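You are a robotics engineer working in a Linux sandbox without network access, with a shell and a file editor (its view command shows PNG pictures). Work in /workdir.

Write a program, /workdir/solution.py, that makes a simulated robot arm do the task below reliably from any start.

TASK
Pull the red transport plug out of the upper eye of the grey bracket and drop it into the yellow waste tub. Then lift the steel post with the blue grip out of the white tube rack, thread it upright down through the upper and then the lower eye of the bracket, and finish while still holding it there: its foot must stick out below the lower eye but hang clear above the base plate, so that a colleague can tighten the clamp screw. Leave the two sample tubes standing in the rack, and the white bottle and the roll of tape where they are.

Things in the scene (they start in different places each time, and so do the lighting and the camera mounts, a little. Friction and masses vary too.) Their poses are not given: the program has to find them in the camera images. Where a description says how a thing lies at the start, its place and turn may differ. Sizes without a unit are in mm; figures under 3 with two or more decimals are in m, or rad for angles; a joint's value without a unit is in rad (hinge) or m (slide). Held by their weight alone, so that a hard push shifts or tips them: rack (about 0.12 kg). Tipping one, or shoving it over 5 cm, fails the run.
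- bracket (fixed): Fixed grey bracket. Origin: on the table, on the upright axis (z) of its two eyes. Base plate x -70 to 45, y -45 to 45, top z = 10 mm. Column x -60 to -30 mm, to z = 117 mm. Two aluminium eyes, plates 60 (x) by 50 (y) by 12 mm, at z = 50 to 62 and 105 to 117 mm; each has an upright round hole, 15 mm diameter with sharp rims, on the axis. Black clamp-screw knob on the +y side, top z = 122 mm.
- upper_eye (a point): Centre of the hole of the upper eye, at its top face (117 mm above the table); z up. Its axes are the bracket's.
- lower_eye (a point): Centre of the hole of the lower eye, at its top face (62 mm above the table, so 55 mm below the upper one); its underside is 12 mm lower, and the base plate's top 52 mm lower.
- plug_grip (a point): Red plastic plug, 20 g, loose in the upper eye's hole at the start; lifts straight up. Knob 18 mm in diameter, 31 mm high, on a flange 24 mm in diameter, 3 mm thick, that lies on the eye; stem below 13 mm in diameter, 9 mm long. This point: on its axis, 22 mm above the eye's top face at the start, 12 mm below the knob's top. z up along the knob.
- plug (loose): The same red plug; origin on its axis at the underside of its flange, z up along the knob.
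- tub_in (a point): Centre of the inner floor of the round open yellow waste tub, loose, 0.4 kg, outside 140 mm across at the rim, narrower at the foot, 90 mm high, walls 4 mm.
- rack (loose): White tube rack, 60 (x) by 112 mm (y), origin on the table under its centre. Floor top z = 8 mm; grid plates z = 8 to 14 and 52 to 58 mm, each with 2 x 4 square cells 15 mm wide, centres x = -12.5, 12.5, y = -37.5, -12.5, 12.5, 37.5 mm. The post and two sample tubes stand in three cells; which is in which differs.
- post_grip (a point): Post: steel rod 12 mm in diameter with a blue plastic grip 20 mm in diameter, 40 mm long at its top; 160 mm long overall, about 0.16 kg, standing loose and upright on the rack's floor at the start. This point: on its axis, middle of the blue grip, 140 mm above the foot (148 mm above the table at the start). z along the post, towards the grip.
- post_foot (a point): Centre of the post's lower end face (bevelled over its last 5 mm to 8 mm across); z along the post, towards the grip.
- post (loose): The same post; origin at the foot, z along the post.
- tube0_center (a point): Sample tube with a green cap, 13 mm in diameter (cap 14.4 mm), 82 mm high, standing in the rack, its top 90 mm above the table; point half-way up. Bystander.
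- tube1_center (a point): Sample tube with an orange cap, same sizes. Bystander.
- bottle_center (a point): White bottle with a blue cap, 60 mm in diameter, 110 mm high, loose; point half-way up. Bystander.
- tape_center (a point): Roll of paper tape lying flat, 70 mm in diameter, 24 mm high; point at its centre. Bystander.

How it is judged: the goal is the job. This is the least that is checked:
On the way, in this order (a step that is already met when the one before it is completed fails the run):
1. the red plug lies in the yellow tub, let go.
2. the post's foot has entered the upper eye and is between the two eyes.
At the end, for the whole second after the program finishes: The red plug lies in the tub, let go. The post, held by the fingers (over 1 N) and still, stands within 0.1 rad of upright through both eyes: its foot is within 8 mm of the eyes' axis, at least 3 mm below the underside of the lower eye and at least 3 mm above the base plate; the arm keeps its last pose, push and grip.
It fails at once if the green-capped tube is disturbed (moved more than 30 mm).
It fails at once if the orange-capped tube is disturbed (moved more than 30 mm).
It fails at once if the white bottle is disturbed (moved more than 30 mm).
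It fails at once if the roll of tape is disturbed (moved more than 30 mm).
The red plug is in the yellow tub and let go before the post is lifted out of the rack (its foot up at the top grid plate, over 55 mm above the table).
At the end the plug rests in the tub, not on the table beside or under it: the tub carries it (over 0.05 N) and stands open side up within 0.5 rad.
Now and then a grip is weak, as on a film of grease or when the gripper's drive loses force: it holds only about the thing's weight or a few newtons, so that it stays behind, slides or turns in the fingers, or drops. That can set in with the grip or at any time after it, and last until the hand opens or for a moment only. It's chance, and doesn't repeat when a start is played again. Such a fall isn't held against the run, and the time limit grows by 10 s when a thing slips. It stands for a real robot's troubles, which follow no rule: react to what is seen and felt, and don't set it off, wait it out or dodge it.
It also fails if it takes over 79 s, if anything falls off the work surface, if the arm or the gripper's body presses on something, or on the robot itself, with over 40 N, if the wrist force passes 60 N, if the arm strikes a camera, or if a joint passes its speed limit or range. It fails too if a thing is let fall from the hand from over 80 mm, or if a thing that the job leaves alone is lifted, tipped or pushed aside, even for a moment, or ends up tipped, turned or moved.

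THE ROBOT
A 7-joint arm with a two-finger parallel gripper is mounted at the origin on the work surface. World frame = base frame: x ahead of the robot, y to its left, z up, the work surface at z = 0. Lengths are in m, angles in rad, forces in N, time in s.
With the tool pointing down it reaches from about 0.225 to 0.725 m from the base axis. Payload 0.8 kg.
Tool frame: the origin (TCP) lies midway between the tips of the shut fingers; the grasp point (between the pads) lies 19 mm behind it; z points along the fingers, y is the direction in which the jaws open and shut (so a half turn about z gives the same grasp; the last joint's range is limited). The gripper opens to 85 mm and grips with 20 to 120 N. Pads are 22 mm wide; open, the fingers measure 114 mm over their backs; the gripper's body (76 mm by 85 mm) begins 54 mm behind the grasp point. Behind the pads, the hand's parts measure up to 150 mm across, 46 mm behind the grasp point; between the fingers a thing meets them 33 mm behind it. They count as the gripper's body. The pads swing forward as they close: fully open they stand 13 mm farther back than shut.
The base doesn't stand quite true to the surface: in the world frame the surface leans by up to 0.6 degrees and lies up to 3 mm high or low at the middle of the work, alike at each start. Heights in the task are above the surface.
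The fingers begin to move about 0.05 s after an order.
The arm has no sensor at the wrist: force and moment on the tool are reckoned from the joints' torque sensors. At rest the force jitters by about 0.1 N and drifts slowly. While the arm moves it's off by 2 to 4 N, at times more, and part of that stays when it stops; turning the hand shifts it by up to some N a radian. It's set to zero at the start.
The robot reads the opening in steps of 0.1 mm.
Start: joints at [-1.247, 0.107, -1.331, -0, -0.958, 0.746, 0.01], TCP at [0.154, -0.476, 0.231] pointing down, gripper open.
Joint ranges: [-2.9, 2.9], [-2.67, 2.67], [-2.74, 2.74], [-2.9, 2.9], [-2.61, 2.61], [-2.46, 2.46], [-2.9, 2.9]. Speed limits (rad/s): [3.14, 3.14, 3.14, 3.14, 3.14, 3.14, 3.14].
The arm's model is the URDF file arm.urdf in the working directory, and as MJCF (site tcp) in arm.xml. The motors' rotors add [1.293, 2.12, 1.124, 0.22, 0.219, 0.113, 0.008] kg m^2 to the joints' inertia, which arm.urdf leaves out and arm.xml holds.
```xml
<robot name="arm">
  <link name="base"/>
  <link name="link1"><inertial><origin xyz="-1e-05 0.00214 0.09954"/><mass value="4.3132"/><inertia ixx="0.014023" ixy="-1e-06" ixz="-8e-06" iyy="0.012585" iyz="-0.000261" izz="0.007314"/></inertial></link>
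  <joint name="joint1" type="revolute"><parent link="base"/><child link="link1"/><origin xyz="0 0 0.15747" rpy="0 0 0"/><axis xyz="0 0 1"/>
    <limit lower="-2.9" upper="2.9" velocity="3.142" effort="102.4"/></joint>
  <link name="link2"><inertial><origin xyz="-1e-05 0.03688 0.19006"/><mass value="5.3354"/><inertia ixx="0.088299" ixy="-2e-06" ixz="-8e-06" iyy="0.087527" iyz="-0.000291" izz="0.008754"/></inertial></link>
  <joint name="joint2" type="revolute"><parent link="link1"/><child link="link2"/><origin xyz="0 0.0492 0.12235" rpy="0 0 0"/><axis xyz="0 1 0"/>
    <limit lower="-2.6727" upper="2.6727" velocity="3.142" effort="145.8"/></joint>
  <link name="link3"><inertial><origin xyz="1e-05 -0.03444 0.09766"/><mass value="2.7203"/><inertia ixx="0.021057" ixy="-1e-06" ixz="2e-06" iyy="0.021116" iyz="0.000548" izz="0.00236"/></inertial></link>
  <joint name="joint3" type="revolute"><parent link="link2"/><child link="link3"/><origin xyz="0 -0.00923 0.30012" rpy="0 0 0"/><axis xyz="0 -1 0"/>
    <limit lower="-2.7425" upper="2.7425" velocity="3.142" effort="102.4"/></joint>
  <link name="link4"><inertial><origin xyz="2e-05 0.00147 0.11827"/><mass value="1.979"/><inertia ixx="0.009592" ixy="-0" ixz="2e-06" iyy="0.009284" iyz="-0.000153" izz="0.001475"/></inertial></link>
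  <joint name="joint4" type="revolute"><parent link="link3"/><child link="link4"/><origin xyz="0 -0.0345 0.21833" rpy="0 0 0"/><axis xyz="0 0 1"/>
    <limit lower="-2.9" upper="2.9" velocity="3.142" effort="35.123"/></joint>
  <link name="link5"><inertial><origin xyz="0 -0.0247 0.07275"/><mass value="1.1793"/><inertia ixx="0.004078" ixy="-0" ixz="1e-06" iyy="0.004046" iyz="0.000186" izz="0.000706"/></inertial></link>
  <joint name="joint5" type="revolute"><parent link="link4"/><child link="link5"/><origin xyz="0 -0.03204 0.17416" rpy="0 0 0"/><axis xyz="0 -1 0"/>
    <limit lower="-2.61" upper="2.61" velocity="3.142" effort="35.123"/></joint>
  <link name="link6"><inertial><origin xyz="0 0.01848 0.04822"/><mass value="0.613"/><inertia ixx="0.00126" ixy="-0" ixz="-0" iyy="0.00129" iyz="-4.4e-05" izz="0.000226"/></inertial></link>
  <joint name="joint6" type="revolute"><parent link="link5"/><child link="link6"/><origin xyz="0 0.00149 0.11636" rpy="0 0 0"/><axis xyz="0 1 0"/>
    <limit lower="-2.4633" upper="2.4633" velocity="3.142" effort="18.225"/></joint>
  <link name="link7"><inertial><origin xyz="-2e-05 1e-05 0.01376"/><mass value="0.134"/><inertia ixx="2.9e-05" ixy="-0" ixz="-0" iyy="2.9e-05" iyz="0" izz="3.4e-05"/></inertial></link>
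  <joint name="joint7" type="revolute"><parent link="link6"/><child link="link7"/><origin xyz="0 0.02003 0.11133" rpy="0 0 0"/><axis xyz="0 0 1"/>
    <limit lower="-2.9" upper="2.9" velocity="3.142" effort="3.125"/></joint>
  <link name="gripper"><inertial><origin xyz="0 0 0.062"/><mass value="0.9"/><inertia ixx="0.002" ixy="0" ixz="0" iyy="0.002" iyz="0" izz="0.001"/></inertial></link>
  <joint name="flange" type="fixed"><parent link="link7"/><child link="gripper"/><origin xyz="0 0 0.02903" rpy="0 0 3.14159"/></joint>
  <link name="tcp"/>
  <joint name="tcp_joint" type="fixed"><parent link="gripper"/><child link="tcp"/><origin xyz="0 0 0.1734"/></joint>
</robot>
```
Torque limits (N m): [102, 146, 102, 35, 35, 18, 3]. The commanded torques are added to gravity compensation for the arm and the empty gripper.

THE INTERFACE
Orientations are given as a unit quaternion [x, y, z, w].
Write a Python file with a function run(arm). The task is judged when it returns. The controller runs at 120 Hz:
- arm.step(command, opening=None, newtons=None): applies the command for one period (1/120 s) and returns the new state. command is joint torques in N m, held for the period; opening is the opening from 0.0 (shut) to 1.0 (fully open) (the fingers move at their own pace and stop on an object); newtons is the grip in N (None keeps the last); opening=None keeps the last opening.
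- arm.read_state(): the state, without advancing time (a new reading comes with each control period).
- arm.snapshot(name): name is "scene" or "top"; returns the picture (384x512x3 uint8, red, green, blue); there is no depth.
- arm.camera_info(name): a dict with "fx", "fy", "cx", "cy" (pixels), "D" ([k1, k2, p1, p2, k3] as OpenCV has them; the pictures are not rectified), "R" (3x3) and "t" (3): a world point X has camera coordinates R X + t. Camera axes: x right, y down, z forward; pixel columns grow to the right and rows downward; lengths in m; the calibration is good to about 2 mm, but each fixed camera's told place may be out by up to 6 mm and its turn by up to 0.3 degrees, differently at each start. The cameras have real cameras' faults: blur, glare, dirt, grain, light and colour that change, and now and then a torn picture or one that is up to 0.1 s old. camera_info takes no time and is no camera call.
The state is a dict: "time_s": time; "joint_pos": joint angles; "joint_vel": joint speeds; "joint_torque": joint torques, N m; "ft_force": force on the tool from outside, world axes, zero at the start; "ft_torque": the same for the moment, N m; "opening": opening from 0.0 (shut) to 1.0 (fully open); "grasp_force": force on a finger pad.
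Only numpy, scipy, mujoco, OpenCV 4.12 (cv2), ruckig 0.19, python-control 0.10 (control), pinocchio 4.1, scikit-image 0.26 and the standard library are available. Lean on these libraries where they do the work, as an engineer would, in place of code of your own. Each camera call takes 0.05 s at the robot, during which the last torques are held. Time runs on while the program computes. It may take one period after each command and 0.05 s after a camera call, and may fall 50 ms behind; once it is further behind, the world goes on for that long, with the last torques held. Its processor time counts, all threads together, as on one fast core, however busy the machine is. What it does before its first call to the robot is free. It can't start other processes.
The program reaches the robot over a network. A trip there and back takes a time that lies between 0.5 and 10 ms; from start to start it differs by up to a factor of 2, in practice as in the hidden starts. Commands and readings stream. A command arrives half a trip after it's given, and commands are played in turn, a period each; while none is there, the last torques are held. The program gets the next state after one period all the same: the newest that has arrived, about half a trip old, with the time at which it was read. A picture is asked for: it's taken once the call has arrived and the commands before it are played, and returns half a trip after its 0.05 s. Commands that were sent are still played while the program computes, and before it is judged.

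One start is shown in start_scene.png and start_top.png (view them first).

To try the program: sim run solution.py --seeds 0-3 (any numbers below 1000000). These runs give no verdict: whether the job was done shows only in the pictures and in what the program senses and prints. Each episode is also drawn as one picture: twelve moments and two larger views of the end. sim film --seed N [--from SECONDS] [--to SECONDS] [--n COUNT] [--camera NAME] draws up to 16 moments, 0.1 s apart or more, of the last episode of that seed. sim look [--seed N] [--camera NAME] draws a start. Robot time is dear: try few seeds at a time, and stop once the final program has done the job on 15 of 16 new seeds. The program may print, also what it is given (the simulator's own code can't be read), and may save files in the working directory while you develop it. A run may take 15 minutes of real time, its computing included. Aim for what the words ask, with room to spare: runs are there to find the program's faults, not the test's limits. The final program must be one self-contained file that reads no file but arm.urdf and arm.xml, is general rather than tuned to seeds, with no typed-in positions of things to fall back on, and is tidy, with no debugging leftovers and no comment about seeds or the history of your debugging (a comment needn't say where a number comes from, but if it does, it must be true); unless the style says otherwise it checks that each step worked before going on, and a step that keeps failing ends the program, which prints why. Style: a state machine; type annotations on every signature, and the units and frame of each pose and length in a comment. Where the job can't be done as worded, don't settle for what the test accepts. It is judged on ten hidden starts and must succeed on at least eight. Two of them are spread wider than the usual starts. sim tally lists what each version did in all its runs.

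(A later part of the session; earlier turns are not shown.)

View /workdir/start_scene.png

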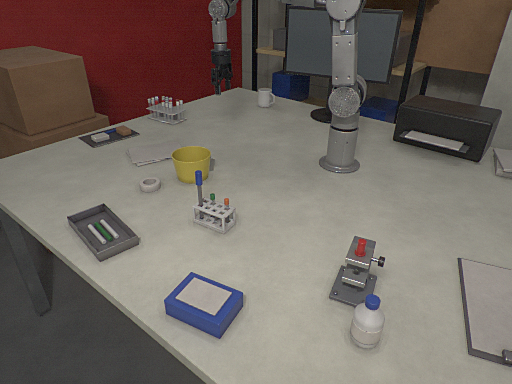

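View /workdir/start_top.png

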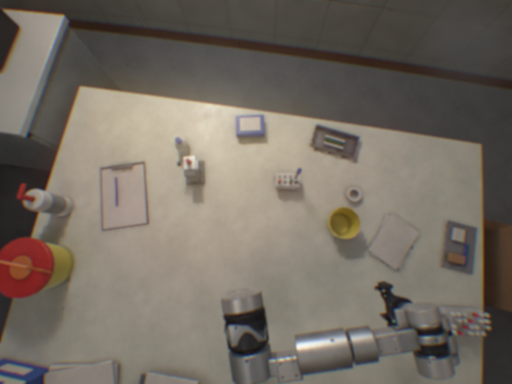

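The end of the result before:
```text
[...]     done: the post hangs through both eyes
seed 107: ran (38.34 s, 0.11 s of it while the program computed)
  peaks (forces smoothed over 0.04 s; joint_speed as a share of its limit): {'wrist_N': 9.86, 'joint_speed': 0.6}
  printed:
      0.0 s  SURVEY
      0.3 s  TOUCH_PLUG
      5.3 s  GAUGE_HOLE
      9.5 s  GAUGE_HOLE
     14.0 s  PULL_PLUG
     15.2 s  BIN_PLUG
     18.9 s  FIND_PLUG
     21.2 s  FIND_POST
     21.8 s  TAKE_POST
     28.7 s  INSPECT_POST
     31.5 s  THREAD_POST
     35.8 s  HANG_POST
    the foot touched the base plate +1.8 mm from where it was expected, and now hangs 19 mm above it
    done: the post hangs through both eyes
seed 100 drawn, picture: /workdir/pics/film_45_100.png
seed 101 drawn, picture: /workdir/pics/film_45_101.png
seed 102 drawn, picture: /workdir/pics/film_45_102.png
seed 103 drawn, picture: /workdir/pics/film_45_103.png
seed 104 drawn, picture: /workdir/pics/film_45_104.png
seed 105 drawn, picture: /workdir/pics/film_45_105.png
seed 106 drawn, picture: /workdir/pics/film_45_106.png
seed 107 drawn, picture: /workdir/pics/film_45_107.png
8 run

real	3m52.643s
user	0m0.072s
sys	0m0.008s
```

```bash
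cd /workdir; python - <<'E'
import pickle,numpy as np
for t,a,b in(('7042',8.3,9.5),('6634',13.0,14.1)):
    L=pickle.load(open(f'dev/logs/{t}.pkl','rb'))['L'];print([(round(l['grasp_force']),round(l['opening']*85,1)) for l in L if a<l['time_s']<b][::8])
E
sim run solution.py --seeds 108-115 > dev/final2.txt; grep -v -e SURVEY -e TOUCH -e PULL -e BIN_ -e drawn dev/final2.txt
cat > dev/ends.py <<'E'
import cv2,numpy as np,glob
for k,ss in enumerate((range(100,108),range(108,116))):
    T=[]
    for s in ss:
        im=cv2.imread(sorted(glob.glob(f'pics/film_*_{s}.png'))[-1])[675:]
        t=np.hstack([cv2.resize(im[110:290,150:450],None,fx=1.5,fy=1.5)[:270],im[130:400,690:1140]]);cv2.putText(t,str(s),(5,20),0,.7,(0,255,255),2);T.append(t)
    cv2.imwrite(f'dev/ends{k}.png',np.vstack([np.hstack(T[i:i+2]) for i in range(0,8,2)]))
E
python dev/ends.py
```

View /workdir/dev/ends0.png

View /workdir/dev/ends1.png

```text
[(0, 46.3), (0, 43.1), (0, 39.7), (0, 36.3), (0, 33.1), (0, 29.7), (1, 26.4), (2, 23.1), (2, 19.7), (30, 16.8), (39, 16.5), (39, 16.5), (40, 16.5), (14, 17.4), (8, 17.6), (8, 17.6), (8, 17.6), (23, 17.0)]
[(0, 41.3), (0, 38.1), (0, 34.7), (0, 31.4), (0, 28.0), (0, 24.7), (0, 21.4), (0, 18.0), (39, 16.6), (39, 16.6), (39, 16.6), (39, 16.6), (4, 17.7), (1, 17.9), (1, 17.9), (1, 17.9), (7, 17.6)]
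seed 108: ran (40.35 s, 0.08 s of it while the program computed)
  peaks (forces smoothed over 0.04 s; joint_speed as a share of its limit): {'wrist_N': 10.87, 'joint_speed': 0.6}
  printed:
      5.2 s  GAUGE_HOLE
      9.3 s  GAUGE_HOLE
    the grip gave way, or the plug's play in the hole is not as it should be
     12.6 s  GAUGE_HOLE
     20.6 s  FIND_PLUG
     22.8 s  FIND_POST
     23.4 s  TAKE_POST
     29.6 s  INSPECT_POST
     33.3 s  THREAD_POST
     37.8 s  HANG_POST
    the foot touched the base plate +2.6 mm from where it was expected, and now hangs 19 mm above it
    done: the post hangs through both eyes
seed 109: ran (40.37 s, 0.07 s of it while the program computed)
  peaks (forces smoothed over 0.04 s; joint_speed as a share of its limit): {'wrist_N': 7.24, 'joint_speed': 0.6}
  printed:
      5.6 s  GAUGE_HOLE
    the grip gave way, or the plug's play in the hole is not as it should be
      8.4 s  GAUGE_HOLE
     11.6 s  GAUGE_HOLE
     21.0 s  FIND_PLUG
     23.4 s  FIND_POST
     24.0 s  TAKE_POST
     30.5 s  INSPECT_POST
     33.5 s  THREAD_POST
     37.8 s  HANG_POST
    the foot touched the base plate -0.7 mm from where it was expected, and now hangs 19 mm above it
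    done: the post hangs through both eyes
seed 110: ran (37.18 s)
  peaks (forces smoothed over 0.04 s; joint_speed as a share of its limit): {'wrist_N': 8.13, 'joint_speed': 0.6}
  printed:
      5.0 s  GAUGE_HOLE
      9.2 s  GAUGE_HOLE
     18.7 s  FIND_PLUG
     20.8 s  FIND_POST
     21.4 s  TAKE_POST
     27.5 s  INSPECT_POST
     30.5 s  THREAD_POST
     34.7 s  HANG_POST
    the foot touched the base plate +2.2 mm from where it was expected, and now hangs 19 mm above it
    done: the post hangs through both eyes
seed 111: ran (37.83 s, 0.05 s of it while the program computed)
  peaks (forces smoothed over 0.04 s; joint_speed as a share of its limit): {'wrist_N': 9.97, 'joint_speed': 0.6}
  printed:
      4.8 s  GAUGE_HOLE
      9.0 s  GAUGE_HOLE
     19.2 s  FIND_PLUG
     20.9 s  FIND_POST
     21.5 s  TAKE_POST
     28.4 s  INSPECT_POST
     31.0 s  THREAD_POST
     35.3 s  HANG_POST
    the foot touched the base plate +2.0 mm from where it was expected, and now hangs 19 mm above it
    done: the post hangs through both eyes
seed 112: ran (39.92 s, 0.05 s of it while the program computed)
  peaks (forces smoothed over 0.04 s; joint_speed as a share of its limit): {'wrist_N': 8.79, 'joint_speed': 0.6}
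  printed:
      6.1 s  GAUGE_HOLE
     10.3 s  GAUGE_HOLE
     19.7 s  FIND_PLUG
     22.1 s  FIND_POST
     22.8 s  TAKE_POST
     29.2 s  INSPECT_POST
     33.0 s  THREAD_POST
     37.4 s  HANG_POST
    the foot touched the base plate -1.3 mm from where it was expected, and now hangs 19 mm above it
    done: the post hangs through both eyes
seed 113: ran (40.28 s, 0.11 s of it while the program computed)
  peaks (forces smoothed over 0.04 s; joint_speed as a share of its limit): {'wrist_N': 11.31, 'joint_speed': 0.6}
  printed:
      5.9 s  GAUGE_HOLE
     10.1 s  GAUGE_HOLE
     20.2 s  FIND_PLUG
     21.8 s  FIND_POST
     22.4 s  TAKE_POST
     29.2 s  INSPECT_POST
     33.2 s  THREAD_POST
     37.8 s  HANG_POST
    the foot touched the base plate -0.3 mm from where it was expected, and now hangs 19 mm above it
    done: the post hangs through both eyes
seed 114: ran (38.08 s, 0.07 s of it while the program computed)
  peaks (forces smoothed over 0.04 s; joint_speed as a share of its limit): {'wrist_N': 8.15, 'joint_speed': 0.6}
  printed:
      5.5 s  GAUGE_HOLE
      9.8 s  GAUGE_HOLE
     19.6 s  FIND_PLUG
     21.3 s  FIND_POST
     21.9 s  TAKE_POST
     28.3 s  INSPECT_POST
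     31.2 s  THREAD_POST
     35.6 s  HANG_POST
    the foot touched the base plate +5.0 mm from where it was expected, and now hangs 19 mm above it
    done: the post hangs through both eyes
seed 115: ran (44.07 s, 0.12 s of it while the program computed)
  peaks (forces smoothed over 0.04 s; joint_speed as a share of its limit): {'wrist_N': 12.07, 'joint_speed': 0.6}
  printed:
      4.8 s  GAUGE_HOLE
      8.9 s  GAUGE_HOLE
     18.8 s  FIND_PLUG
     20.6 s  FIND_POST
     21.2 s  TAKE_POST
     27.7 s  INSPECT_POST
     30.5 s  THREAD_POST
     34.8 s  HANG_POST
     35.2 s  REGRIP_POST
     38.4 s  HANG_POST
    the post has slid in the fingers
     38.4 s  REGRIP_POST
     41.5 s  HANG_POST
    the foot touched the base plate +0.2 mm from where it was expected, and now hangs 19 mm above it
    done: the post hangs through both eyes
8 run
```

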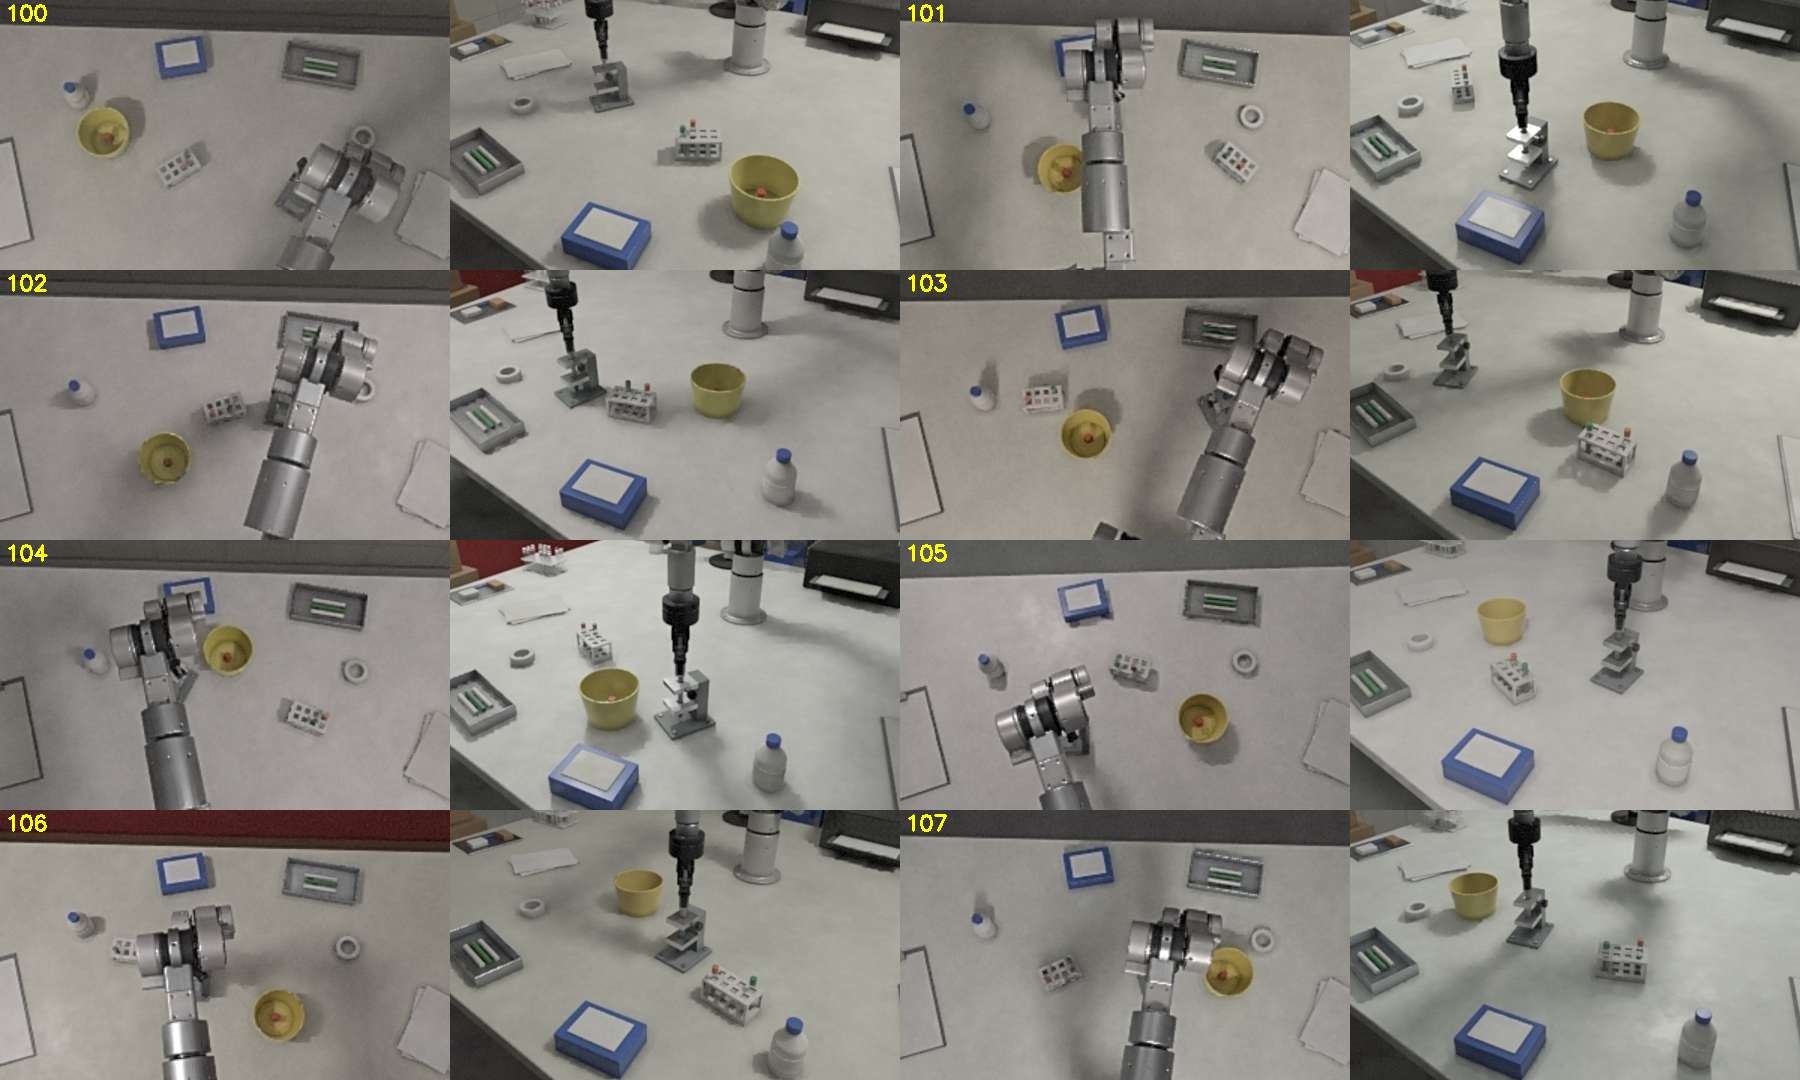

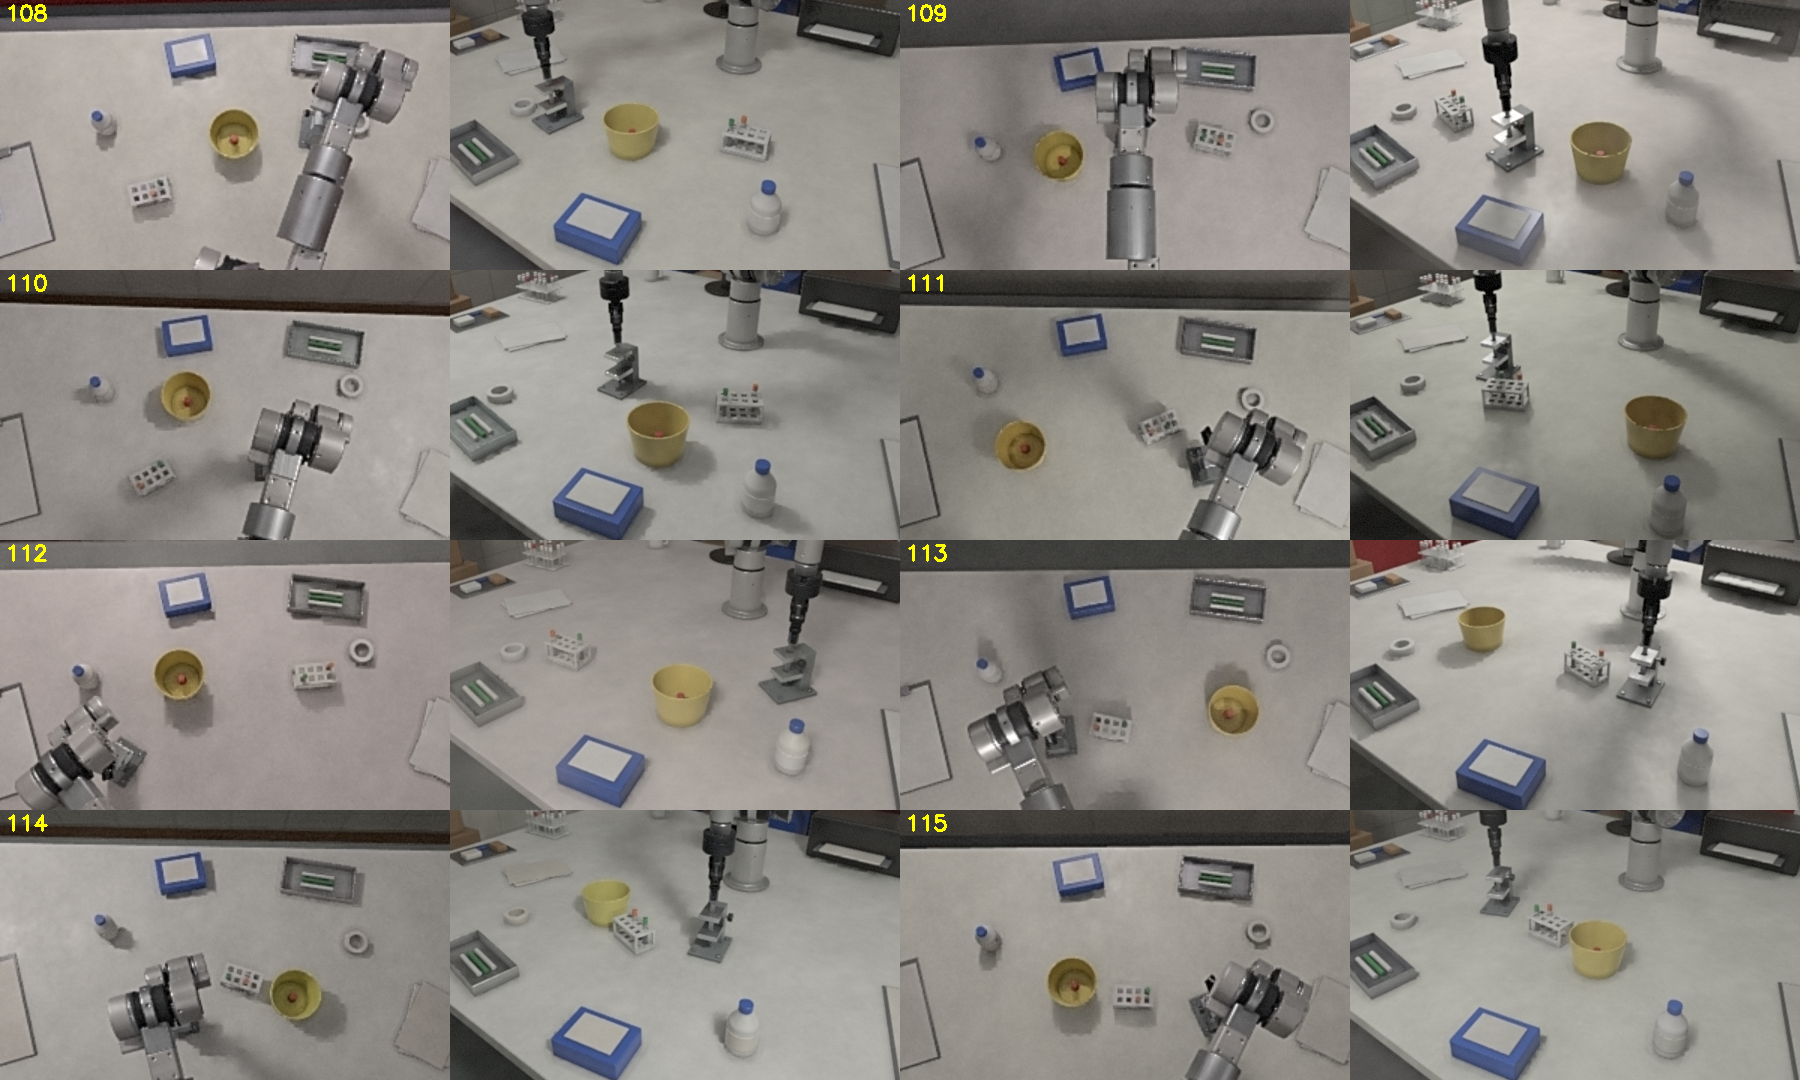

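```bash
cd /workdir; sim tally | tail -30; grep -n -i -e seed -e 'open(' -e pickle solution.py; wc -l solution.py
```

```text
version 1, dev/grab.py: 24 runs, on seeds 0-23; peak wrist force 2 N, highest fall 0 mm, largest shift of a thing to be left alone 0 mm
version 2, dev/sysid.py: 1 runs, on seeds 0; peak wrist force 3 N, highest fall 0 mm, largest shift of a thing to be left alone 0 mm
version 3, dev/logged.py: 1 runs, on seeds 0; peak wrist force 17 N, highest fall 0 mm, largest shift of a thing to be left alone 0 mm
version 4, dev/logged.py: 1 runs, on seeds 0; peak wrist force 8 N, highest fall 15 mm, largest shift of a thing to be left alone 0 mm
version 5, dev/logged.py: 4 runs, on seeds 8,11,16,20; peak wrist force 41 N, highest fall 26 mm, largest shift of a thing to be left alone 1 mm
version 6, dev/logged.py: 2 runs, on seeds 0,9; peak wrist force 10 N, highest fall 159 mm, largest shift of a thing to be left alone 0 mm
version 7, dev/logged.py: 2 runs, on seeds 0,17; peak wrist force 10 N, highest fall 159 mm, largest shift of a thing to be left alone 2 mm
version 8, dev/logged.py: 2 runs, on seeds 6,12; peak wrist force 13 N, highest fall 36 mm, largest shift of a thing to be left alone 1 mm
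version 9, solution.py as it stands: 16 runs, on seeds 100-115; peak wrist force 12 N, highest fall 25 mm, largest shift of a thing to be left alone 0 mm
416:    seed = tuple(np.add(np.unravel_index(window[17:24, 17:24].argmax(), (7, 7)), 17))
417:    labels, _ = ndimage.label(window >= 0.4 * window[seed])
418:    return near + np.array(ndimage.center_of_mass(labels == labels[seed]))[::-1] - 20
1134 solution.py
```

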